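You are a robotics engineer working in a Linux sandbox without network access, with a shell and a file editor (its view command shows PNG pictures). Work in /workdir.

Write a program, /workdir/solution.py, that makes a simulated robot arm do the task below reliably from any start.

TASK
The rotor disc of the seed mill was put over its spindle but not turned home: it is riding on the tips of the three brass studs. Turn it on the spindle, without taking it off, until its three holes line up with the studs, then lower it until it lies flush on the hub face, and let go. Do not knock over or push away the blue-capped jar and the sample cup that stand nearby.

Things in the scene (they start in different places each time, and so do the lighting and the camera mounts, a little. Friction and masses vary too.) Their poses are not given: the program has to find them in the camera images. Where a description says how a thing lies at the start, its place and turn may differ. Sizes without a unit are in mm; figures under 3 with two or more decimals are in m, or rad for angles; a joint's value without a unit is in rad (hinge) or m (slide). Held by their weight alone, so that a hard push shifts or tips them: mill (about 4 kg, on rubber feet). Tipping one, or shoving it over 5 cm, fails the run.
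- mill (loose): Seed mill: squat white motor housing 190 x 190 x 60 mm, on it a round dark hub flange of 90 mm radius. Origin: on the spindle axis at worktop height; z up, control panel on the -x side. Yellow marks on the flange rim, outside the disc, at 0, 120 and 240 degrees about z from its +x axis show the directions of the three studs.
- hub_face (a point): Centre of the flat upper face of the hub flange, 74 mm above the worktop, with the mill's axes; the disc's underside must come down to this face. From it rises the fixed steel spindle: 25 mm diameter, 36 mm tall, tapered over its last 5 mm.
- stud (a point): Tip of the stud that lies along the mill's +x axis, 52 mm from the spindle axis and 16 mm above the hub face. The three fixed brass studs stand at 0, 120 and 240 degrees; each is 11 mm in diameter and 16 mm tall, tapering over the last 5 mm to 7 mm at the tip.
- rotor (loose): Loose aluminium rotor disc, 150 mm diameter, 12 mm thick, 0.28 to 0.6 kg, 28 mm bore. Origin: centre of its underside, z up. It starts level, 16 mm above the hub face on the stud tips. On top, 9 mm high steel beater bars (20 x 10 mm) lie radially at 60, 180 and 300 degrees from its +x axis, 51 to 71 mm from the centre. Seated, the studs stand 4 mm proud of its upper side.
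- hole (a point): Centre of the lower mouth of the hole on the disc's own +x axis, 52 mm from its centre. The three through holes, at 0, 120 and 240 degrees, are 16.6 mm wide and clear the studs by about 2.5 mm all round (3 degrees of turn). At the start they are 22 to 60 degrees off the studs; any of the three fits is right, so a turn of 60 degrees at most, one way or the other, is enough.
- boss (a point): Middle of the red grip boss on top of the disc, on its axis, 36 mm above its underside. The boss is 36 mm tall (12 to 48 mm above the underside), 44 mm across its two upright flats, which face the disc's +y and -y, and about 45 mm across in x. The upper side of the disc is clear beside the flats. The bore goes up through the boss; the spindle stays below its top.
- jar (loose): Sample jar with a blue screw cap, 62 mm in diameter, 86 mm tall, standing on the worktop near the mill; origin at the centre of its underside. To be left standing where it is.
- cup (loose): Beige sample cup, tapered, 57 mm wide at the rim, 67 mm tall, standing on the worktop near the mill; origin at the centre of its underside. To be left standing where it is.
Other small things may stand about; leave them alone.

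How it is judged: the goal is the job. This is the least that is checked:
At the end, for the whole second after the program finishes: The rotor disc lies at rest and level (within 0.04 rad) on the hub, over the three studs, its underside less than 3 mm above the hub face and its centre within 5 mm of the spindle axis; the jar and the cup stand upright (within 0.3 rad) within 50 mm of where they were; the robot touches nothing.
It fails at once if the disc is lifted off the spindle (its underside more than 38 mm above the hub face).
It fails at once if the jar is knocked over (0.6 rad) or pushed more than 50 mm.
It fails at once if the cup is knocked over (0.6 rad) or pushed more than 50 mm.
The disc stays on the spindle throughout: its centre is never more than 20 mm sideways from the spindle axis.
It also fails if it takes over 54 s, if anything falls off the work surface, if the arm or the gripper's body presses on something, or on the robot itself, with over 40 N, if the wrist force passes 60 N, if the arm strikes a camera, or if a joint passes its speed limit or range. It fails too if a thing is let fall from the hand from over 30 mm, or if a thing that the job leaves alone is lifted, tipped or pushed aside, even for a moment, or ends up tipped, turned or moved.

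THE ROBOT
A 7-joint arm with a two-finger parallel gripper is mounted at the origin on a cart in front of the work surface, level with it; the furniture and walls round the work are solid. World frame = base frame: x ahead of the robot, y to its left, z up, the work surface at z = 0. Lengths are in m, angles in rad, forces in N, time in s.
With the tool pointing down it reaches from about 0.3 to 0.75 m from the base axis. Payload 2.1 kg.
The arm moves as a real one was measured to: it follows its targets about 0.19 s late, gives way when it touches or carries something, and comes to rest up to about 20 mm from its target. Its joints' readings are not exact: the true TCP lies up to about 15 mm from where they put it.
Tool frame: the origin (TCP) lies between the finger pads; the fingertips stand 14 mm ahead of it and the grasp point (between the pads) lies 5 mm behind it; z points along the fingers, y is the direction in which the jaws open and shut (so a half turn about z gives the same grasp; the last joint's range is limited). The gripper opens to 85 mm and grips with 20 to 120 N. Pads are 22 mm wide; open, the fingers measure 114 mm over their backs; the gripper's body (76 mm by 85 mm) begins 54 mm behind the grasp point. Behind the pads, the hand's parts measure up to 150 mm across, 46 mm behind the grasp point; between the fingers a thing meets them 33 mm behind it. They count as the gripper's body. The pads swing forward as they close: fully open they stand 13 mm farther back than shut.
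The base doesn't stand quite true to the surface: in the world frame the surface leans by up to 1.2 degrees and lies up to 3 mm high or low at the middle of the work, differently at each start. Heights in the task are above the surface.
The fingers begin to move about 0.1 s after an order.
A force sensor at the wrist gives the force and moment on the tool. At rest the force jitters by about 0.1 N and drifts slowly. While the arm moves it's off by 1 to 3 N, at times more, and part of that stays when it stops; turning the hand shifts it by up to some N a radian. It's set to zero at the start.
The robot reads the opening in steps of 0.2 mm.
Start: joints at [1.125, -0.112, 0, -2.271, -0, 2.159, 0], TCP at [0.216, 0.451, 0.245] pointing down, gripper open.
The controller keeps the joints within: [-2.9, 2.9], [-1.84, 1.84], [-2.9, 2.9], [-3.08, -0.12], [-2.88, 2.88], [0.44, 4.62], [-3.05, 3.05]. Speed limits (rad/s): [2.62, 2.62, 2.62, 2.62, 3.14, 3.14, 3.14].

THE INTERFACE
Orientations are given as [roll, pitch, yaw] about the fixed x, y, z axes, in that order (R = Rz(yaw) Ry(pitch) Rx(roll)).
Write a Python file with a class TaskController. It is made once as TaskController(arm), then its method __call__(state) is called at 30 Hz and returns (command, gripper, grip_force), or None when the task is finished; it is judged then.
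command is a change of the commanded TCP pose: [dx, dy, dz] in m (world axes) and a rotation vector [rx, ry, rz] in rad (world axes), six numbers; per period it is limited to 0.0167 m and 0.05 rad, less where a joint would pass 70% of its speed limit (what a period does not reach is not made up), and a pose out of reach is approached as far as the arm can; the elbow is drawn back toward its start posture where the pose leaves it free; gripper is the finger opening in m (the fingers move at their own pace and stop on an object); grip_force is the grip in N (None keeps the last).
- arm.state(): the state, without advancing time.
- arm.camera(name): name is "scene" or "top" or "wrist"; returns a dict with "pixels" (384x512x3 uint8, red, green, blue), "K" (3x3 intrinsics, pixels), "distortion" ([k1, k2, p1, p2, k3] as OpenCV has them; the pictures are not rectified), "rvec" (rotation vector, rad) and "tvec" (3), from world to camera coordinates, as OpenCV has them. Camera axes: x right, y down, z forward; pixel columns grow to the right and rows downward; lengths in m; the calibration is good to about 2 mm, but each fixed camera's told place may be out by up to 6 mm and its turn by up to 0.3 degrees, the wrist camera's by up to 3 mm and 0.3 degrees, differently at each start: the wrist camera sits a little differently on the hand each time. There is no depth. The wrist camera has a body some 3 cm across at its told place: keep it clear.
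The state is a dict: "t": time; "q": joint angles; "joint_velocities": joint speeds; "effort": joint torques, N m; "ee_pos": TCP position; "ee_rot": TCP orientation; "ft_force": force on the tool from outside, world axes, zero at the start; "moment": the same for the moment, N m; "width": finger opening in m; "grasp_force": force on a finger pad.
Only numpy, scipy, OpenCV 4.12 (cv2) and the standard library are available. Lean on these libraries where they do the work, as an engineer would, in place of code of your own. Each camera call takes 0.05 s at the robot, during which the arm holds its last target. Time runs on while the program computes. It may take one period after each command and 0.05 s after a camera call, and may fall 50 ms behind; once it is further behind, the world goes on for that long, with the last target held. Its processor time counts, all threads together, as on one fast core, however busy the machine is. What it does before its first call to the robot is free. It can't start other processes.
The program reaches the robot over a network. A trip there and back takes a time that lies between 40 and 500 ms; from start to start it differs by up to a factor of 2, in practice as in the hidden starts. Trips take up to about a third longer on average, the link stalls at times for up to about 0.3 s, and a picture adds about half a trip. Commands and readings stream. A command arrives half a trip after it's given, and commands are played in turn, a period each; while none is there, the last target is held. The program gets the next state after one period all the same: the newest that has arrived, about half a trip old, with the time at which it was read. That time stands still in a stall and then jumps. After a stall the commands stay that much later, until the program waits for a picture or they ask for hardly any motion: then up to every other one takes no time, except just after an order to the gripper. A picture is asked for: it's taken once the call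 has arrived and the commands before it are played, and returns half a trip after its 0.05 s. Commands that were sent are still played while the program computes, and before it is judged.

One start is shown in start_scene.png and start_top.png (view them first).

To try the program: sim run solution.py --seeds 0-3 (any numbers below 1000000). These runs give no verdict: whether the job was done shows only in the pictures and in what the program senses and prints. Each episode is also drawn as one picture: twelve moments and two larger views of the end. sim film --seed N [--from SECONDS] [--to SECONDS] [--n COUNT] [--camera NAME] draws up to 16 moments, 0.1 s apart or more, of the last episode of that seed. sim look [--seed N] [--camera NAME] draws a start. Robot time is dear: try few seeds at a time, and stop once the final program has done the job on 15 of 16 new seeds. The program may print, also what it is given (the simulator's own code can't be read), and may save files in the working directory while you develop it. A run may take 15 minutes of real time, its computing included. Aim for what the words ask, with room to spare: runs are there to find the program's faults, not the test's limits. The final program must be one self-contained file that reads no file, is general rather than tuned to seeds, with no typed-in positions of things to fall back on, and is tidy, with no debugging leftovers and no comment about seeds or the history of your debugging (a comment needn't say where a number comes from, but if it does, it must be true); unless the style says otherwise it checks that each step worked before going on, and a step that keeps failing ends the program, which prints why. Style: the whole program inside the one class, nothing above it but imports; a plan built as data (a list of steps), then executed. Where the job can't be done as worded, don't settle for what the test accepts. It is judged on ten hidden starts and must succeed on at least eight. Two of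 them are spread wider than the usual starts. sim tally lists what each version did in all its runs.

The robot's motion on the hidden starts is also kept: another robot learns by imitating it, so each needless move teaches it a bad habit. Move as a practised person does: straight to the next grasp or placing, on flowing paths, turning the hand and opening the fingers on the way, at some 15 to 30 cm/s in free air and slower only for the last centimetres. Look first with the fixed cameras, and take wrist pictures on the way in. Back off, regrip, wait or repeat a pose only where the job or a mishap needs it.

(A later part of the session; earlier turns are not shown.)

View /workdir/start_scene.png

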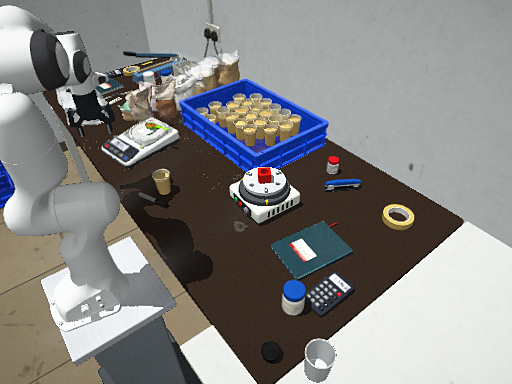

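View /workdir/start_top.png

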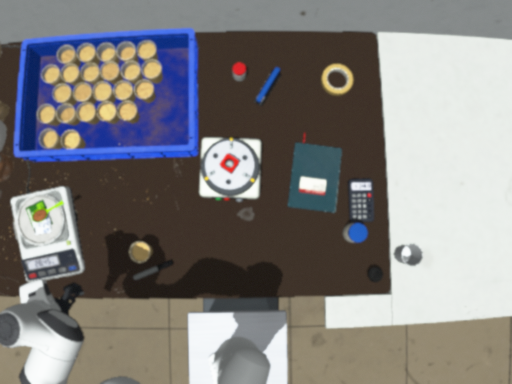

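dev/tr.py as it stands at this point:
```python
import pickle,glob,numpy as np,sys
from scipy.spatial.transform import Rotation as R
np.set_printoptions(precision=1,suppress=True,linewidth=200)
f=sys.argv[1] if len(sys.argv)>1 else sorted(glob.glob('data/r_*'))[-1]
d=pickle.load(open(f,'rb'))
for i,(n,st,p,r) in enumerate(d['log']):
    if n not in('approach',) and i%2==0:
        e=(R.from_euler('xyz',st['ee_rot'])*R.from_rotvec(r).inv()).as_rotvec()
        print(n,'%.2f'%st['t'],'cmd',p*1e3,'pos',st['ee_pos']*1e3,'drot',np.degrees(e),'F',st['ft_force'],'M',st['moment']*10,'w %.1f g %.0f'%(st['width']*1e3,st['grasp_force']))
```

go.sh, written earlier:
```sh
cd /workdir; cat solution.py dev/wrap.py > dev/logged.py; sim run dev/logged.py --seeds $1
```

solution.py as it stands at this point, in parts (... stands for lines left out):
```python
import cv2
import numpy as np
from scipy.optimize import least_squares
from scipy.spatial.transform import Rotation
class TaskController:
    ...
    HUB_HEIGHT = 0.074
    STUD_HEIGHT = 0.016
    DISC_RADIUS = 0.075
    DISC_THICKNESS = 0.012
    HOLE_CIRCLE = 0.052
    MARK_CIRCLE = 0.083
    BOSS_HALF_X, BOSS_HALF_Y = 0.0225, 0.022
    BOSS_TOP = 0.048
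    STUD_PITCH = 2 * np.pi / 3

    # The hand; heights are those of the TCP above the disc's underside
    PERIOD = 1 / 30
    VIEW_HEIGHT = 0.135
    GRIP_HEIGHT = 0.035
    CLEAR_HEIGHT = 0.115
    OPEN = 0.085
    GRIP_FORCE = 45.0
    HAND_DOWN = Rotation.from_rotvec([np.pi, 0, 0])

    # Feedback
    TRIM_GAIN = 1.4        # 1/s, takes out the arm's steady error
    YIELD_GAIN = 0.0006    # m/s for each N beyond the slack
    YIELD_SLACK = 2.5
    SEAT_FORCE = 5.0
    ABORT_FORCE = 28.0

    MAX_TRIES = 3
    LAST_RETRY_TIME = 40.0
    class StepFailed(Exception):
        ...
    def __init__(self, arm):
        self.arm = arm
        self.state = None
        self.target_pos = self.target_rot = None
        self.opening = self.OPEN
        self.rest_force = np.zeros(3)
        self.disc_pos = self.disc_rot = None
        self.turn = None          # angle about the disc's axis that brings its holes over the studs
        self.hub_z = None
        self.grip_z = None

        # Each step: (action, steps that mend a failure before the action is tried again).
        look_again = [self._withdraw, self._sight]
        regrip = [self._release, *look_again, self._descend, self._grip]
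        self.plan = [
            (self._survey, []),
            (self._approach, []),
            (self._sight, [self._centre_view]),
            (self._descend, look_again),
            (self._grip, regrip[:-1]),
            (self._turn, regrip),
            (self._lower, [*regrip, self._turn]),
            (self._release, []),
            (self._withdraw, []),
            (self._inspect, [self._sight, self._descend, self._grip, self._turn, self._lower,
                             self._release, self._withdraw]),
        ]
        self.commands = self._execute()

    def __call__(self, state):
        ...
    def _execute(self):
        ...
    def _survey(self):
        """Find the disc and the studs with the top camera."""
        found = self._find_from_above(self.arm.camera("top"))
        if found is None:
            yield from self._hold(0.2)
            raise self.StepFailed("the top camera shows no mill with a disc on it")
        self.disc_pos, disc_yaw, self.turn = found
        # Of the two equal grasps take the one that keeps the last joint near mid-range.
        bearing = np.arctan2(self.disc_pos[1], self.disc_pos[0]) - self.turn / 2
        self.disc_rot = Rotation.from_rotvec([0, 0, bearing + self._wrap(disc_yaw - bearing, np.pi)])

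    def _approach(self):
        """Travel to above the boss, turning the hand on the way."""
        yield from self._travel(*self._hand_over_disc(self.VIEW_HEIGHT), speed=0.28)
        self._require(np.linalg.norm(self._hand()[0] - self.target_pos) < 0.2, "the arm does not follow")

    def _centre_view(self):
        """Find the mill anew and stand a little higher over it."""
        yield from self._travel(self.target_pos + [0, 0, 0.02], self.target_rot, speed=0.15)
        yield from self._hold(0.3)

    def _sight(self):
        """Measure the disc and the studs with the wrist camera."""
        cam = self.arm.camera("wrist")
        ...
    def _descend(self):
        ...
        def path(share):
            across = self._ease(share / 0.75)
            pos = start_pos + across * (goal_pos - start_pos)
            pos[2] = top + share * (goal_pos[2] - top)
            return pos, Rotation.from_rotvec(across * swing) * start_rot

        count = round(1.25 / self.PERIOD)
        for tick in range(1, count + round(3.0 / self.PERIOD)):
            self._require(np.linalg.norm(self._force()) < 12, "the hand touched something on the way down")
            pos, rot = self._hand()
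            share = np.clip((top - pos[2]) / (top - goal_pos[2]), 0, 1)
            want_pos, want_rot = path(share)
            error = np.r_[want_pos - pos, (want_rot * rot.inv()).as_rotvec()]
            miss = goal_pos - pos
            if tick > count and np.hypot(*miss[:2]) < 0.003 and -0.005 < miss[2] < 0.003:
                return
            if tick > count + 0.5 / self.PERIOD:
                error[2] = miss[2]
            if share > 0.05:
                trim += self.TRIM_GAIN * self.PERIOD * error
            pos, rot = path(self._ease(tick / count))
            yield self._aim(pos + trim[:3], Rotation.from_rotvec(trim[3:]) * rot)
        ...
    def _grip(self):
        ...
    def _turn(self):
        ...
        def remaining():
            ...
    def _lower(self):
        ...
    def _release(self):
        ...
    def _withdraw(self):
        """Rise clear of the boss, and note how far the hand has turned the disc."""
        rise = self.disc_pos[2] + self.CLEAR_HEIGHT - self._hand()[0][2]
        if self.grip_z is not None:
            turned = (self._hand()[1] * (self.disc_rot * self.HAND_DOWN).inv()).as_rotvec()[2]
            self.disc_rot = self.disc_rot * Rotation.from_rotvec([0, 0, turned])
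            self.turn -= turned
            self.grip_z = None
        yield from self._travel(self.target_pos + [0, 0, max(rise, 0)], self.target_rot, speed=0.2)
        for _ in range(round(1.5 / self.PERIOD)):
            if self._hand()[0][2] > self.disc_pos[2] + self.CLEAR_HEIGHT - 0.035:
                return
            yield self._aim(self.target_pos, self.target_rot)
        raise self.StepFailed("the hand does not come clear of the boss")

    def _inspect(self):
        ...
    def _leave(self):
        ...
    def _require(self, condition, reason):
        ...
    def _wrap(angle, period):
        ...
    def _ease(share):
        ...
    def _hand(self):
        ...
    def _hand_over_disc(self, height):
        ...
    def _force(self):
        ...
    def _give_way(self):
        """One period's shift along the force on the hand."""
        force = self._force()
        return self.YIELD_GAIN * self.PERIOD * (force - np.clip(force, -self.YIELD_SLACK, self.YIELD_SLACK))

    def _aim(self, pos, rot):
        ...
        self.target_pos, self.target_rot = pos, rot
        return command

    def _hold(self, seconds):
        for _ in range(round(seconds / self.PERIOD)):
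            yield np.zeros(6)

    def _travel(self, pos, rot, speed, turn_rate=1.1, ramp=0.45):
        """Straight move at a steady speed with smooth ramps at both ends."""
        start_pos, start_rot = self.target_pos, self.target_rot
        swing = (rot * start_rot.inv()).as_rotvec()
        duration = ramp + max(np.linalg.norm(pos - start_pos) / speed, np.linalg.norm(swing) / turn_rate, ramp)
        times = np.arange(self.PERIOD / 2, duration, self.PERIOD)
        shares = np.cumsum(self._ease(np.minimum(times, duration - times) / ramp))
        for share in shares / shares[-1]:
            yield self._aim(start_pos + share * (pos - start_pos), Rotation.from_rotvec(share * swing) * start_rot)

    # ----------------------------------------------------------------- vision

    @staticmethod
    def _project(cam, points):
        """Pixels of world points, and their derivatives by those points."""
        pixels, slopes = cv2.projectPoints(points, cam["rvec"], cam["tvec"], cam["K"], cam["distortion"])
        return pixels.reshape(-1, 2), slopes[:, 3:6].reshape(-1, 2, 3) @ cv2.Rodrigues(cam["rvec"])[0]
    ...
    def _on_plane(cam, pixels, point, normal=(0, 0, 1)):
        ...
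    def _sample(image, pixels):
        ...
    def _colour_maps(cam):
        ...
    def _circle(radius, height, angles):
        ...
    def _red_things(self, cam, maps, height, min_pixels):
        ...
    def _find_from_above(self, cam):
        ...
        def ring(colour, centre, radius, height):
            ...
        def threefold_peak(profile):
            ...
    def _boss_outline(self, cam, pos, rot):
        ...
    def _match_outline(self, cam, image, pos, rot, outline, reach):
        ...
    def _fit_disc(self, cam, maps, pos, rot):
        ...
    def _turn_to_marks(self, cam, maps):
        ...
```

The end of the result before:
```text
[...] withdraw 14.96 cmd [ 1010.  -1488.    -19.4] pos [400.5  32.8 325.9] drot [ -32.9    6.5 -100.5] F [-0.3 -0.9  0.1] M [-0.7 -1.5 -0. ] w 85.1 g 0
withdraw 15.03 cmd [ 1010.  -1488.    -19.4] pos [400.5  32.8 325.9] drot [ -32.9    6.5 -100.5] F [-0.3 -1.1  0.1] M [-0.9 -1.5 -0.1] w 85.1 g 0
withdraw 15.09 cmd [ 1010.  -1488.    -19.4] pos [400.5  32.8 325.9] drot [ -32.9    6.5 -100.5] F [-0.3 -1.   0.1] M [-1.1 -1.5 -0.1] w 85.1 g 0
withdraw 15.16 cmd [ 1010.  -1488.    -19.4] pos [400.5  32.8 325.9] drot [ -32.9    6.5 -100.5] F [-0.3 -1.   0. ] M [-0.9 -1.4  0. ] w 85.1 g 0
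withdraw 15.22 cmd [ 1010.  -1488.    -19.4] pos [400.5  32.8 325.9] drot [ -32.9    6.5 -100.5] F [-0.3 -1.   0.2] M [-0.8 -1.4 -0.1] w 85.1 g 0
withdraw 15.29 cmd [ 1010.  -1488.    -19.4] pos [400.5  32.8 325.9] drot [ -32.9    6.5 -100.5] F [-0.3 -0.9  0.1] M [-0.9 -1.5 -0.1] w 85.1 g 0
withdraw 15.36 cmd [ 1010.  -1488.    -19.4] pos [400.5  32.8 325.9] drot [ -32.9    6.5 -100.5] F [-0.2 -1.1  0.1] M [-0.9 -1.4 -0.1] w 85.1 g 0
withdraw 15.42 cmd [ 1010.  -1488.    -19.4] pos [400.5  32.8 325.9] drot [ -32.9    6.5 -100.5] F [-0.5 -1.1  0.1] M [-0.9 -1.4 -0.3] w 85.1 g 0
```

```bash
cd /workdir; python3 - <<'E'
s=open('solution.py').read()
def rep(a,b):
    global s
    assert s.count(a)==1,a
    s=s.replace(a,b)
rep('''        # Of the two equal grasps take the one that keeps the last joint near mid-range.
        bearing = np.arctan2(self.disc_pos[1], self.disc_pos[0]) - self.turn / 2
        self.disc_rot = Rotation.from_rotvec([0, 0, bearing + self._wrap(disc_yaw - bearing, np.pi)])
''','''        self.disc_rot = Rotation.from_rotvec([0, 0, disc_yaw])
''')
rep('''        """Travel to above the boss, turning the hand on the way."""
        yield from self._travel(*self._hand_over_disc(self.VIEW_HEIGHT), speed=0.28)
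        self._require(np.linalg.norm(self._hand()[0] - self.target_pos) < 0.2, "the arm does not follow")

    def _centre_view(self):
        """Find the mill anew and stand a little higher over it."""
        yield from self._travel(self.target_pos + [0, 0, 0.02], self.target_rot, speed=0.15)
        yield from self._hold(0.3)
''','''        """Travel to above the boss, turning the hand on the way."""
        spin = self._choose_grasp()
        yield from self._travel(self.disc_pos + [0, 0, self.VIEW_HEIGHT], speed=0.28, spin=spin)
        self._require(np.linalg.norm(self._hand()[0] - self.target_pos) < 0.2, "the arm does not follow")

    def _stand_back(self):
        """Start afresh from where the hand really is, and take a wider view of the disc."""
        yield from self._hold(0.6)
        self.target_pos, self.target_rot = self._hand()
        spin = self._choose_grasp()
        yield from self._travel(self.disc_pos + [0, 0, self.VIEW_HEIGHT + 0.025], speed=0.2, spin=spin)
''')
rep('''        look_again = [self._withdraw, self._sight]
        regrip = [self._release, *look_again, self._descend, self._grip]
''','''        look_again = [self._withdraw, self._stand_back, self._sight]
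        regrip = [self._release, *look_again, self._descend, self._grip]
''')
rep("(self._sight, [self._centre_view])","(self._sight, [self._stand_back])")
rep('''            (self._inspect, [self._sight, self._descend, self._grip, self._turn, self._lower,
                             self._release, self._withdraw]),''','''            (self._inspect, [*regrip, self._turn, self._lower, self._release, self._withdraw]),''')
rep('''            if share > 0.05:
                trim += self.TRIM_GAIN * self.PERIOD * error
''','''            if share > 0.05:
                self._require(np.linalg.norm(error[:3]) < 0.035, "the hand strays from its path")
                trim = np.clip(trim + self.TRIM_GAIN * self.PERIOD * error, -self.TRIM_LIMIT, self.TRIM_LIMIT)
''')
rep('''    YIELD_GAIN''' + ''' = 0.0006''','''    TRIM_LIMIT = np.array([0.025, 0.025, 0.025, 0.08, 0.08, 0.08])
    YIELD_GAIN = 0.0006''')
rep("    GRIP_FORCE = 45.0\n","    GRIP_FORCE = 45.0\n    LAST_JOINT_RANGE = 2.65\n")
rep("[0, 0, max(rise, 0)], self.target_rot, speed=0.2)","[0, 0, max(rise, 0)], speed=0.2)")
i=s.index("    def _travel");j=s.index("    # ----------------------------------------------------------------- vision")
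s=s[:i]+'''    def _travel(self, pos, speed, spin=0.0, spin_rate=1.2, ramp=0.45):
        """Straight move, spinning about the vertical, at a steady speed with smooth ends."""
        start_pos, start_rot = self.target_pos, self.target_rot
        duration = ramp + max(np.linalg.norm(pos - start_pos) / speed, abs(spin) / spin_rate, ramp)
        times = np.arange(self.PERIOD / 2, duration, self.PERIOD)
        shares = np.cumsum(self._ease(np.minimum(times, duration - times) / ramp))
        for share in shares / shares[-1]:
            rot = Rotation.from_rotvec([0, 0, share * spin]) * start_rot
            yield self._aim(start_pos + share * (pos - start_pos), rot)

    def _choose_grasp(self):
        """The least spin that squares the hand to the flats and leaves the last joint room for the turn.

        Half a turn gives the same grasp, so the disc's frame is flipped to suit the one chosen.
        """
        pos, rot = self._hand()
        offset = (self.disc_rot * self.HAND_DOWN * rot.inv()).as_euler("xyz")[2]
        # With the hand pointing down, the last joint follows the base and runs against the spin.
        joint = self.state["q"][6] + np.arctan2(self.disc_pos[1], self.disc_pos[0]) - np.arctan2(pos[1], pos[0])
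        spins = [spin for spin in offset + np.pi * np.arange(-2, 3)
                 if max(abs(joint - spin), abs(joint - spin - self.turn)) < self.LAST_JOINT_RANGE]
        spin = min(spins, key=abs)
        self.disc_rot = self.disc_rot * Rotation.from_rotvec([0, 0, spin - offset])
        return spin

'''+s[j:]
open('solution.py','w').write(s)
E
bash dev/go.sh 0; python3 dev/tr.py | head -130
```

```text
seed 0: ran (12.89 s)
  peaks (forces smoothed over 0.04 s; joint_speed as a share of its limit): {'wrist_N': 6.66, 'joint_speed': 0.28}
  printed:
    survey   0.00-0.00 disc [ 526.4 -199.2   90. ] rpy [ 0.   0.  48.9] turn 42.91 gap 90.0
    sight    3.26-3.60 disc [ 533.8 -202.6   98. ] rpy [-1.5 -0.8 49.8] turn 43.14 gap 16.0
    descend  3.60-5.13 err [-0.5 -1.8  4.8] rot [-0.   0.9 -0.2] Fmax 1.5 F [-0.4  0.2 -0.1] w 85.1
    grip     5.13-5.79 err [1.4 0.7 2.2] rot [ 0.5  0.1 -0.2] Fmax 15.0 F [-0.5  0.3  3.7] w 43.1
    turn     5.79-7.30 err [ 0.9 -2.  -0.2] rot [ 0.6 -0.1 40.6] Fmax 8.2 F [-0.5 -0.8 -3.2] w 43.1
    lower    7.30-9.70 err [  1.   -2.  -13.1] rot [ 0.7  0.  43.1] Fmax 6.2 F [-2.8  1.   5.4] w 43.1
    sight    11.07-11.42 disc [ 532.4 -202.8   81.3] rpy [-1.3  0.1 93. ] turn -0.35 gap -0.8
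    The disc is seated on the hub.
    /workdir/data/r_1799215378051.pkl
seed 0 drawn, picture: /workdir/pics/film_7_0.png
1 run
descend 3.60 cmd [ 526.4 -199.2  224.8] pos [ 519.3 -198.6  221.9] drot [-0.5 -0.3 -0.7] F [-0.  -0.3 -0.8] M [-0.6 -0.3 -0. ] w 85.1 g 0
descend 3.67 cmd [ 526.4 -199.2  223.6] pos [ 520.7 -198.1  221.2] drot [-0.6 -0.2 -0.6] F [ 0.1 -0.1 -0.4] M [-0.2 -0.2  0. ] w 85.1 g 0
descend 3.73 cmd [ 526.4 -199.2  221.3] pos [ 521.6 -197.1  221. ] drot [-0.6 -0.1 -0.5] F [ 0.2  0.2 -0.4] M [-0.1 -0.3  0. ] w 85.1 g 0
descend 3.80 cmd [ 526.6 -199.2  217.8] pos [ 522.  -196.4  221.3] drot [-0.6 -0.1 -0.4] F [ 0.1  0.1 -0. ] M [ 0.  -0.1  0.1] w 85.1 g 0
descend 3.87 cmd [ 526.9 -199.4  213.3] pos [ 522.3 -196.1  221.6] drot [-0.6 -0.  -0.4] F [ 0.  -0.  -0.1] M [-0.3  0.  -0.1] w 85.1 g 0
descend 3.93 cmd [ 527.4 -199.7  207.9] pos [ 522.5 -196.   221.7] drot [-0.6  0.1 -0.5] F [-0.1  0.1 -0.2] M [-0.3 -0.   0. ] w 85.1 g 0
descend 4.00 cmd [ 528.1 -200.   201.7] pos [ 522.5 -196.   221.4] drot [-0.5  0.4 -0.6] F [-0.3  0.2  0. ] M [-0.1  0.1  0.1] w 85.1 g 0
descend 4.07 cmd [ 529.1 -200.5  195. ] pos [ 522.4 -196.   220.9] drot [-0.5  0.7 -0.7] F [-0.1  0.2  0.6] M [-0.1  0.1 -0. ] w 85.1 g 0
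descend 4.13 cmd [ 530.1 -201.1  187.9] pos [ 522.1 -196.1  219.7] drot [-0.5  1.2 -0.9] F [ 0.2 -0.8  0.4] M [-0.4 -0.2  0.1] w 85.1 g 0
descend 4.20 cmd [ 531.2 -201.6  180.6] pos [ 521.7 -196.1  217.7] drot [-0.4  1.7 -1.1] F [ 0.3 -0.2  0.7] M [-0.2 -0.1 -0. ] w 85.1 g 0
descend 4.27 cmd [ 532.5 -202.3  173.3] pos [ 521.5 -196.   214.6] drot [-0.3  2.2 -1.2] F [ 0.1 -0.3  0.5] M [-0.2  0.  -0.1] w 85.1 g 0
descend 4.33 cmd [ 533.5 -202.9  166.2] pos [ 522.3 -196.2  210.5] drot [-0.3  2.4 -1.3] F [-0.3  0.1  0.4] M [-0.3 -0.1 -0.1] w 85.1 g 0
descend 4.40 cmd [ 534.  -203.3  159.4] pos [ 523.5 -196.6  205. ] drot [-0.3  2.3 -1.2] F [-0.4  0.3  0.5] M [-0.3 -0.2 -0.1] w 85.1 g 0
descend 4.47 cmd [ 534.4 -203.6  153.3] pos [ 524.8 -197.   198.3] drot [-0.2  2.1 -1.1] F [ 0.1  0.7 -0.2] M [-0.2 -0.2 -0.1] w 85.1 g 0
descend 4.53 cmd [ 534.7 -203.9  147.9] pos [ 525.9 -197.5  190.8] drot [-0.2  2.  -1. ] F [ 0.4  0.7 -0.3] M [-0.2 -0.   0.1] w 85.1 g 0
descend 4.60 cmd [ 535.  -204.2  143.4] pos [ 526.9 -198.   182.9] drot [-0.2  1.8 -0.9] F [0.4 0.4 0. ] M [-0.1  0.  -0.1] w 85.1 g 0
descend 4.67 cmd [ 535.4 -204.5  139.9] pos [ 527.7 -198.6  175. ] drot [-0.2  1.7 -0.8] F [ 0.1 -0.6 -0.6] M [-0.3  0.  -0. ] w 85.1 g 0
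descend 4.73 cmd [ 535.7 -204.8  137.5] pos [ 528.3 -199.2  167.4] drot [-0.2  1.7 -0.7] F [ 0.4 -0.4  0.3] M [-0.3  0.1  0. ] w 85.1 g 0
descend 4.79 cmd [ 536.1 -205.   136.3] pos [ 528.7 -199.7  161.2] drot [-0.2  1.7 -0.7] F [-0.2 -0.1 -0.5] M [-0.3  0.2  0. ] w 85.1 g 0
descend 4.87 cmd [ 536.4 -205.2  136.2] pos [ 529.1 -200.2  154. ] drot [-0.1  1.8 -0.7] F [ 0.2 -0.4 -0.1] M [-0.3  0.2  0. ] w 85.1 g 0
descend 4.93 cmd [ 536.7 -205.4  136.2] pos [ 529.5 -200.5  148.4] drot [-0.1  1.9 -0.7] F [ 0.4  0.7 -0.2] M [-0.3  0.  -0.2] w 85.1 g 0
descend 5.00 cmd [ 537.  -205.6  136.2] pos [ 529.9 -200.9  143.8] drot [-0.2  1.9 -0.6] F [ 0.3 -0.2 -0.3] M [-0.3  0.1  0.1] w 85.1 g 0
descend 5.07 cmd [ 537.2 -205.7  136.2] pos [ 530.4 -201.2  140.3] drot [-0.2  1.9 -0.6] F [ 0.2 -0.3 -0.9] M [-0.1  0.2  0. ] w 85.1 g 0
grip 5.13 cmd [ 537.3 -205.7  136.2] pos [ 530.9 -201.6  137.8] drot [-0.2  1.9 -0.6] F [-0.5 -0.2 -0.8] M [-0.2  0.2  0. ] w 85.1 g 0
grip 5.20 cmd [ 537.3 -205.7  136.2] pos [ 531.4 -201.9  136.5] drot [-0.2  1.8 -0.5] F [-0.1 -0.4 -0.5] M [-0.4  0.3  0.1] w 85.1 g 0
grip 5.27 cmd [ 537.3 -205.7  136.2] pos [ 532.  -202.1  136. ] drot [-0.1  1.7 -0.5] F [ 0.2 -0.3 -0. ] M [-0.3  0.2 -0.1] w 85.1 g 0
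grip 5.33 cmd [ 537.3 -205.7  136.2] pos [ 532.5 -202.3  136. ] drot [-0.1  1.6 -0.5] F [ 0.   0.1 -0.3] M [-0.3  0.2 -0.1] w 85.1 g 0
grip 5.40 cmd [ 537.3 -205.7  136.2] pos [ 533.  -202.4  135.9] drot [-0.   1.4 -0.5] F [-0.1  0.3 -0.3] M [-0.5  0.2 -0.1] w 85.1 g 0
grip 5.47 cmd [ 537.3 -205.7  136.2] pos [ 533.3 -202.5  135.7] drot [ 0.   1.3 -0.5] F [-0.1  0.   0. ] M [-0.3  0.3  0.1] w 78.3 g 0
grip 5.53 cmd [ 537.3 -205.7  136.2] pos [ 533.5 -202.4  135.6] drot [ 0.1  1.3 -0.6] F [ 0.1 -0.2 -0.1] M [-0.5  0.3 -0.2] w 69.2 g 0
grip 5.60 cmd [ 537.3 -205.7  136.2] pos [ 533.7 -202.2  135.4] drot [ 0.2  1.2 -0.6] F [-0.1 -0.1  0. ] M [-0.2  0.3  0. ] w 59.8 g 0
grip 5.66 cmd [ 537.3 -205.7  136.2] pos [ 533.8 -202.1  135.2] drot [ 0.3  1.2 -0.6] F [ 0.1  0.1 -0. ] M [-0.3  0.4 -0. ] w 51.1 g 0
grip 5.73 cmd [ 537.3 -205.7  136.4] pos [ 534.1 -201.8  135.4] drot [ 0.3  1.1 -0.6] F [ 1.2  0.  -1. ] M [ 0.6 -1.8 -0.2] w 43.1 g 46
turn 5.79 cmd [ 537.3 -205.7  136.4] pos [ 534.2 -201.8  135.3] drot [ 0.4  1.1 -0.7] F [-0.6  0.   2.9] M [-0.1  3.3  0.6] w 43.1 g 47
turn 5.87 cmd [ 537.3 -205.7  136.5] pos [ 534.2 -201.8  135.3] drot [ 0.5  1.1 -1.3] F [-0.7  0.1  3.6] M [-1.2  3.7  0.5] w 43.1 g 47
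turn 5.93 cmd [ 537.3 -205.7  136.5] pos [ 534.2 -201.8  135.3] drot [ 0.6  1.  -2.5] F [-0.7  0.2  3.3] M [-2.3  4.1  0.5] w 43.1 g 47
turn 6.00 cmd [ 537.3 -205.7  136.6] pos [ 534.2 -201.9  135.3] drot [ 0.7  1.  -4.2] F [-0.6 -0.   3.4] M [-2.9  4.3  0.5] w 43.1 g 47
turn 6.07 cmd [ 537.3 -205.7  136.7] pos [ 534.2 -201.9  135.3] drot [ 0.8  1.  -6.4] F [-0.8 -0.1  3.4] M [-3.4  4.6  0.6] w 43.1 g 47
turn 6.13 cmd [ 537.3 -205.7  136.7] pos [ 534.2 -201.9  135.3] drot [ 0.9  1.  -9. ] F [-1.1 -0.3  3.3] M [-3.6  5.3 -0. ] w 43.1 g 47
turn 6.20 cmd [ 537.3 -205.7  136.8] pos [ 534.2 -201.9  135.3] drot [  1.    0.9 -11.8] F [-0.9 -0.1  3.5] M [-2.9  5.6 -0.5] w 43.1 g 47
turn 6.27 cmd [ 537.3 -205.7  136.9] pos [ 534.3 -201.8  135.3] drot [  1.1   0.9 -14.4] F [-1.4 -0.3  3.3] M [-2.7  5.7 -0.6] w 43.1 g 47
turn 6.33 cmd [ 537.3 -205.7  137. ] pos [ 534.4 -201.5  135.4] drot [  1.2   0.9 -16.7] F [-1.4 -0.1  3.9] M [-2.1  6.4 -0.5] w 43.1 g 47
turn 6.40 cmd [ 537.3 -205.7  137. ] pos [ 534.4 -201.4  135.4] drot [  1.2   0.9 -18.6] F [-2.9  0.3  4. ] M [-1.9 11.2 -0.6] w 43.1 g 47
turn 6.47 cmd [ 537.2 -205.7  137.1] pos [ 534.3 -201.5  135.4] drot [  1.2   0.9 -20.1] F [-3.8  0.4  4.6] M [-1.1 12.7 -0.7] w 43.1 g 47
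turn 6.53 cmd [ 537.2 -205.7  137.3] pos [ 534.3 -201.6  135.4] drot [  1.2   0.9 -21. ] F [-4.3  0.2  4.8] M [-0.4 14.5 -0.6] w 43.1 g 47
turn 6.60 cmd [ 537.1 -205.7  137.4] pos [ 534.2 -201.7  135.4] drot [  1.2   0.9 -21.4] F [-4.4  0.7  5.1] M [ 0.3 16.3 -0.4] w 43.1 g 47
turn 6.67 cmd [ 537.  -205.7  137.5] pos [ 534.  -201.5  135.4] drot [  1.2   0.9 -21.3] F [-3.3  1.1  5. ] M [ 0.3 16.  -0.2] w 43.1 g 47
turn 6.73 cmd [ 537.  -205.7  137.7] pos [ 533.8 -201.2  135.4] drot [  1.2   0.9 -20.6] F [-4.1  1.1  5.5] M [ 1.4 16.1 -0.7] w 43.1 g 47
turn 6.80 cmd [ 536.9 -205.7  137.8] pos [ 533.5 -200.7  135.5] drot [  1.3   0.9 -19.4] F [-4.3  0.9  4.6] M [-0.1 16.2 -0.8] w 43.1 g 47
turn 6.87 cmd [ 536.9 -205.7  137.9] pos [ 533.4 -200.7  135.5] drot [  1.2   0.9 -17.7] F [-3.6  1.3  5.7] M [ 0.  14.8 -0.8] w 43.1 g 47
turn 6.93 cmd [ 536.8 -205.7  138.1] pos [ 533.2 -200.8  135.6] drot [  1.2   0.9 -15.6] F [-3.7  1.1  5.3] M [-0.3 14.8 -0.8] w 43.1 g 47
turn 7.00 cmd [ 536.8 -205.7  138.2] pos [ 533.1 -200.9  135.6] drot [  1.1   0.9 -13. ] F [-3.5  0.9  4.5] M [-0.8 13.8 -0.7] w 43.1 g 47
turn 7.07 cmd [ 536.8 -205.7  138.3] pos [ 532.9 -201.   135.6] drot [  1.    0.9 -10.2] F [-3.7  0.9  4.6] M [-0.2 13.6 -0.7] w 43.1 g 47
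turn 7.13 cmd [ 536.7 -205.7  138.4] pos [ 532.7 -200.9  135.4] drot [ 1.   0.8 -7.7] F [-3.3  0.4  0.9] M [-2.3 10.4 -0.3] w 43.1 g 46
turn 7.20 cmd [ 536.7 -205.7  138.4] pos [ 532.3 -201.   134.7] drot [ 1.   0.9 -5.5] F [-0.6 -0.1 -3.6] M [-2.   0.8  0.1] w 43.1 g 46
turn 7.27 cmd [ 536.7 -205.7  138.3] pos [ 532.  -200.6  133.4] drot [ 1.   0.9 -3.8] F [-1.1  0.1 -3.8] M [-2.7  1.9  0.1] w 43.1 g 46
lower 7.33 cmd [ 536.8 -205.7  137.8] pos [ 531.6 -200.5  132.2] drot [ 1.1  1.  -2.6] F [-0.1 -1.1 -4.1] M [-4.5  0.2  0. ] w 43.1 g 46
lower 7.40 cmd [ 536.8 -205.7  136.7] pos [ 531.3 -200.5  131.5] drot [ 1.1  1.1 -1.9] F [ 0.1 -1.  -3.6] M [-4.7 -0.7 -0.1] w 43.1 g 46
lower 7.47 cmd [ 536.8 -205.7  134.9] pos [ 531.2 -200.6  131.3] drot [ 1.1  1.1 -1.5] F [-0.1 -0.9 -4. ] M [-4.4 -0.4  0. ] w 43.1 g 46
lower 7.53 cmd [ 536.9 -205.7  133. ] pos [ 531.2 -200.6  131.2] drot [ 1.1  1.1 -1.3] F [ 0.  -0.7 -3.8] M [-4.2  0.1  0.1] w 43.1 g 46
lower 7.60 cmd [ 537.  -205.7  131.2] pos [ 531.2 -200.6  131.2] drot [ 1.1  1.1 -1.2] F [ 0.1 -0.8 -3.9] M [-4.4 -0.1 -0. ] w 43.1 g 46
lower 7.67 cmd [ 537.  -205.8  129.3] pos [ 531.2 -200.6  131.2] drot [ 1.1  1.1 -1.1] F [ 0.1 -0.7 -3.9] M [-4.6 -0.3  0. ] w 43.1 g 46
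lower 7.73 cmd [ 537.1 -205.8  127.4] pos [ 531.1 -200.5  131. ] drot [ 1.1  1.1 -1.1] F [ 0.5 -0.8 -3.5] M [-5.  -1.3 -0.2] w 43.1 g 46
lower 7.80 cmd [ 537.1 -205.8  125.9] pos [ 531.  -200.6  130.6] drot [ 1.1  1.2 -1.1] F [ 0.6 -0.9 -3.4] M [-5.6 -1.4 -0.2] w 43.1 g 46
lower 7.87 cmd [ 537.1 -205.8  124.6] pos [ 530.8 -200.6  129.7] drot [ 1.1  1.2 -1. ] F [ 0.4 -1.1 -3.2] M [-5.1 -1.2 -0. ] w 43.1 g 46
lower 7.93 cmd [ 537.2 -205.8  123.6] pos [ 530.8 -200.7  128.4] drot [ 1.1  1.2 -1. ] F [ 0.3 -0.5 -3.4] M [-5.  -1.1 -0. ] w 43.1 g 46
lower 8.00 cmd [ 537.2 -205.8  122.9] pos [ 530.9 -200.6  126.7] drot [ 1.1  1.3 -1. ] F [-0.2 -1.2 -3.4] M [-5.  -0.9  0.1] w 43.1 g 46
lower 8.07 cmd [ 537.2 -205.8  122.3] pos [ 531.  -200.6  124.8] drot [ 1.1  1.3 -1. ] F [-0.1 -0.7 -3.5] M [-4.9 -1.   0.1] w 43.1 g 46
lower 8.13 cmd [ 537.2 -205.8  121.7] pos [ 531.1 -200.6  122.7] drot [ 1.1  1.3 -1. ] F [-0.1 -1.1 -3.8] M [-4.9 -0.8 -0.1] w 43.1 g 46
lower 8.19 cmd [ 537.2 -205.8  121.2] pos [ 531.1 -200.6  121.1] drot [ 1.2  1.4 -1. ] F [ 0.  -0.8 -3.6] M [-5.  -0.7 -0.1] w 43.1 g 46
lower 8.26 cmd [ 537.3 -205.8  120.7] pos [ 531.2 -200.3  120.2] drot [ 1.1  1.4 -1. ] F [-2.  -0.2  2. ] M [-6.4  5.2 -1.2] w 43.1 g 47
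lower 8.33 cmd [ 537.3 -205.8  120.1] pos [ 531.4 -200.4  120.3] drot [ 1.1  1.4 -0.9] F [-1.8 -0.4  1. ] M [-5.4  4.4 -0.9] w 43.1 g 47
lower 8.40 cmd [ 537.3 -205.8  119.6] pos [ 531.4 -200.4  120.3] drot [ 1.1  1.3 -0.9] F [-1.8 -0.2  1. ] M [-4.9  3.9 -0.8] w 43.1 g 47
lower 8.47 cmd [ 537.3 -205.8  119.1] pos [ 531.4 -200.4  120.3] drot [ 1.1  1.3 -0.9] F [-2.   0.   1.3] M [-4.7  4.5 -0.8] w 43.1 g 47
lower 8.53 cmd [ 537.3 -205.8  118.5] pos [ 531.4 -200.4  120.3] drot [ 1.1  1.3 -0.9] F [-1.9  0.2  1.4] M [-4.4  4.5 -0.9] w 43.1 g 47
lower 8.60 cmd [ 537.3 -205.8  118. ] pos [ 531.4 -200.4  120.3] drot [ 1.1  1.3 -0.9] F [-2.   0.   1.5] M [-4.6  4.9 -1. ] w 43.1 g 47
lower 8.66 cmd [ 537.3 -205.8  117.5] pos [ 531.4 -200.4  120.3] drot [ 1.1  1.3 -0.9] F [-2.  -0.   1.3] M [-4.5  4.8 -1. ] w 43.1 g 47
lower 8.73 cmd [ 537.4 -205.8  116.9] pos [ 531.5 -200.4  120.4] drot [ 1.1  1.3 -0.9] F [-1.7  0.1  1.3] M [-4.6  4.1 -0.9] w 43.1 g 47
lower 8.80 cmd [ 537.4 -205.8  116.4] pos [ 531.5 -200.4  120.4] drot [ 1.1  1.3 -0.8] F [-1.9  0.1  1.2] M [-4.4  4.8 -1. ] w 43.1 g 47
lower 8.87 cmd [ 537.4 -205.8  115.9] pos [ 531.5 -200.4  120.3] drot [ 1.1  1.3 -0.8] F [-2.   0.2  1.2] M [-4.2  4.5 -0.8] w 43.1 g 47
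lower 8.93 cmd [ 537.4 -205.8  115.3] pos [ 531.6 -200.4  120.4] drot [ 1.1  1.3 -0.8] F [-2.   0.1  1.1] M [-4.5  4.4 -0.8] w 43.1 g 47
lower 9.00 cmd [ 537.4 -205.8  114.8] pos [ 531.7 -200.4  120.3] drot [ 1.1  1.3 -0.8] F [-2.   0.1  1.6] M [-4.6  4.8 -1. ] w 43.1 g 47
lower 9.07 cmd [ 537.4 -205.8  114.3] pos [ 531.8 -200.4  120.3] drot [ 1.1  1.3 -0.8] F [-2.2  0.   1.8] M [-4.6  5.4 -1. ] w 43.1 g 47
lower 9.13 cmd [ 537.5 -205.8  113.7] pos [ 531.8 -200.4  120.2] drot [ 1.1  1.3 -0.8] F [-2.1  0.2  2.1] M [-4.5  5.3 -1. ] w 43.1 g 47
lower 9.20 cmd [ 537.5 -205.8  113.2] pos [ 531.9 -200.4  120.2] drot [ 1.1  1.2 -0.8] F [-2.3  0.3  2.5] M [-4.4  6.1 -1.1] w 43.1 g 47
lower 9.27 cmd [ 537.5 -205.8  112.7] pos [ 531.9 -200.4  120.1] drot [ 1.1  1.2 -0.7] F [-2.3  0.4  3. ] M [-4.4  6.4 -1.3] w 43.1 g 47
lower 9.33 cmd [ 537.5 -205.8  112.1] pos [ 531.9 -200.4  120.1] drot [ 1.1  1.2 -0.7] F [-2.3  0.4  2.9] M [-4.5  6.1 -1.2] w 43.1 g 47
lower 9.40 cmd [ 537.5 -205.8  111.6] pos [ 532.1 -200.4  120.1] drot [ 1.1  1.2 -0.7] F [-2.3  0.5  3.3] M [-4.5  6.2 -1.3] w 43.1 g 47
lower 9.47 cmd [ 537.5 -205.8  111.1] pos [ 532.2 -200.4  120. ] drot [ 1.1  1.2 -0.7] F [-2.4  0.4  3.6] M [-4.7  6.8 -1.3] w 43.1 g 47
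lower 9.53 cmd [ 537.6 -205.8  110.5] pos [ 532.2 -200.4  120. ] drot [ 1.1  1.2 -0.7] F [-2.4  0.6  3.6] M [-4.4  7.5 -1.5] w 43.1 g 47
lower 9.60 cmd [ 537.6 -205.9  110. ] pos [ 532.2 -200.4  119.9] drot [ 1.1  1.2 -0.7] F [-2.6  0.6  4.2] M [-4.4  7.7 -1.6] w 43.1 g 47
lower 9.67 cmd [ 537.6 -205.9  109.5] pos [ 532.3 -200.4  119.9] drot [ 1.1  1.2 -0.7] F [-2.8  0.5  4.4] M [-4.4  7.6 -1.3] w 43.1 g 47
release 9.73 cmd [ 537.6 -205.9  109.6] pos [ 532.3 -200.4  119.9] drot [ 1.1  1.2 -0.6] F [-2.9  0.7  4.7] M [-4.4  8.5 -1.5] w 43.1 g 47
release 9.80 cmd [ 537.6 -205.9  109.7] pos [ 532.3 -200.4  119.8] drot [ 1.1  1.2 -0.6] F [-3.   0.8  5.1] M [-4.2  9.  -1.5] w 43.1 g 47
release 9.87 cmd [ 537.5 -205.9  109.8] pos [ 532.3 -200.4  119.8] drot [ 1.1  1.2 -0.6] F [-3.1  0.8  5.3] M [-4.3  9.2 -1.6] w 43.1 g 47
release 9.93 cmd [ 537.5 -205.9  110. ] pos [ 532.3 -200.4  119.8] drot [ 1.1  1.2 -0.6] F [-3.2  0.9  5.8] M [-4.5  9.2 -1.4] w 43.1 g 47
release 10.00 cmd [ 537.5 -205.9  110.1] pos [ 532.3 -200.4  119.6] drot [ 1.1  1.2 -0.6] F [-0.7  0.   0.7] M [-1.   0.6 -0.1] w 45.6 g 0
withdraw 10.07 cmd [ 537.5 -205.9  110.1] pos [ 533.  -200.4  117.9] drot [ 1.   1.1 -0.6] F [-0.3  0.3  0.2] M [-1.1  0.1 -0.1] w 55.2 g 0
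withdraw 10.13 cmd [ 537.5 -205.9  110.9] pos [ 533.3 -200.1  115.4] drot [ 1.   1.1 -0.6] F [ 0.2  0.3 -0.5] M [-1.   0.3  0. ] w 64.8 g 0
withdraw 10.20 cmd [ 537.5 -205.9  113.6] pos [ 533.4 -199.9  113. ] drot [ 1.1  1.1 -0.5] F [-0.5  0.2 -0.5] M [-1.3  0.5  0.2] w 74.0 g 0
withdraw 10.27 cmd [ 537.5 -205.9  119.1] pos [ 533.3 -199.7  111.2] drot [ 1.1  1.2 -0.5] F [-0.6 -0.1 -0.4] M [-1.3  0.3  0.2] w 82.8 g 0
withdraw 10.33 cmd [ 537.5 -205.9  127.7] pos [ 533.3 -199.6  110.3] drot [ 1.1  1.2 -0.5] F [-0.2  0.  -0.2] M [-1.2  0.4 -0.1] w 84.9 g 0
withdraw 10.40 cmd [ 537.5 -205.9  138.9] pos [ 533.3 -199.6  110. ] drot [ 1.1  1.2 -0.5] F [-0.5  0.1  0. ] M [-1.2  0.4  0.1] w 85.1 g 0
withdraw 10.47 cmd [ 537.5 -205.9  151.8] pos [ 533.3 -199.7  110. ] drot [ 1.1  1.2 -0.5] F [-0.3  0.2  0.1] M [-1.2  0.4  0. ] w 85.1 g 0
withdraw 10.53 cmd [ 537.5 -205.9  165.1] pos [ 533.4 -199.7  110.1] drot [ 1.1  1.2 -0.5] F [-0.4  0.1 -0.1] M [-1.1  0.4  0.1] w 85.1 g 0
withdraw 10.60 cmd [ 537.5 -205.9  177.8] pos [ 533.9 -199.9  110.8] drot [ 1.1  1.1 -0.5] F [-0.2 -0.  -0.4] M [-1.2  0.5  0.2] w 85.1 g 0
withdraw 10.67 cmd [ 537.5 -205.9  188.8] pos [ 535.5 -200.5  113.5] drot [ 1.   0.8 -0.5] F [ 0.2 -0.3 -0.2] M [-1.2  0.3 -0.2] w 85.1 g 0
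withdraw 10.73 cmd [ 537.5 -205.9  197. ] pos [ 537.3 -201.   119.1] drot [ 0.9  0.6 -0.5] F [-0.1 -0.4 -1.2] M [-1.2  0.4  0.2] w 85.1 g 0
withdraw 10.80 cmd [ 537.5 -205.9  202.2] pos [ 538.6 -201.3  127.9] drot [ 0.9  0.4 -0.5] F [-1.1 -1.  -0.9] M [-1.2  0.6 -0.1] w 85.1 g 0
withdraw 10.87 cmd [ 537.5 -205.9  204.6] pos [ 539.8 -201.5  139.6] drot [ 1.   0.3 -0.4] F [-1.1 -0.8 -0.9] M [-1.2  0.5 -0.1] w 85.1 g 0
withdraw 10.93 cmd [ 537.5 -205.9  205.2] pos [ 540.8 -201.8  153.4] drot [ 1.   0.2 -0.3] F [ 0.2 -0.8 -0.7] M [-1.2  0.4 -0.1] w 85.1 g 0
withdraw 11.00 cmd [ 537.5 -205.9  205.2] pos [ 541.4 -201.9  167.6] drot [ 1.   0.1 -0.3] F [ 0.  -0.2 -0.1] M [-1.3  0.3 -0. ] w 85.1 g 0
sight 11.07 cmd [ 537.5 -205.9  205.2] pos [ 541.5 -201.9  180.7] drot [ 1.  -0.1 -0.2] F [0.3 0.  0.2] M [-1.2  0.5  0.1] w 85.1 g 0
```

View /workdir/pics/film_7_0.png

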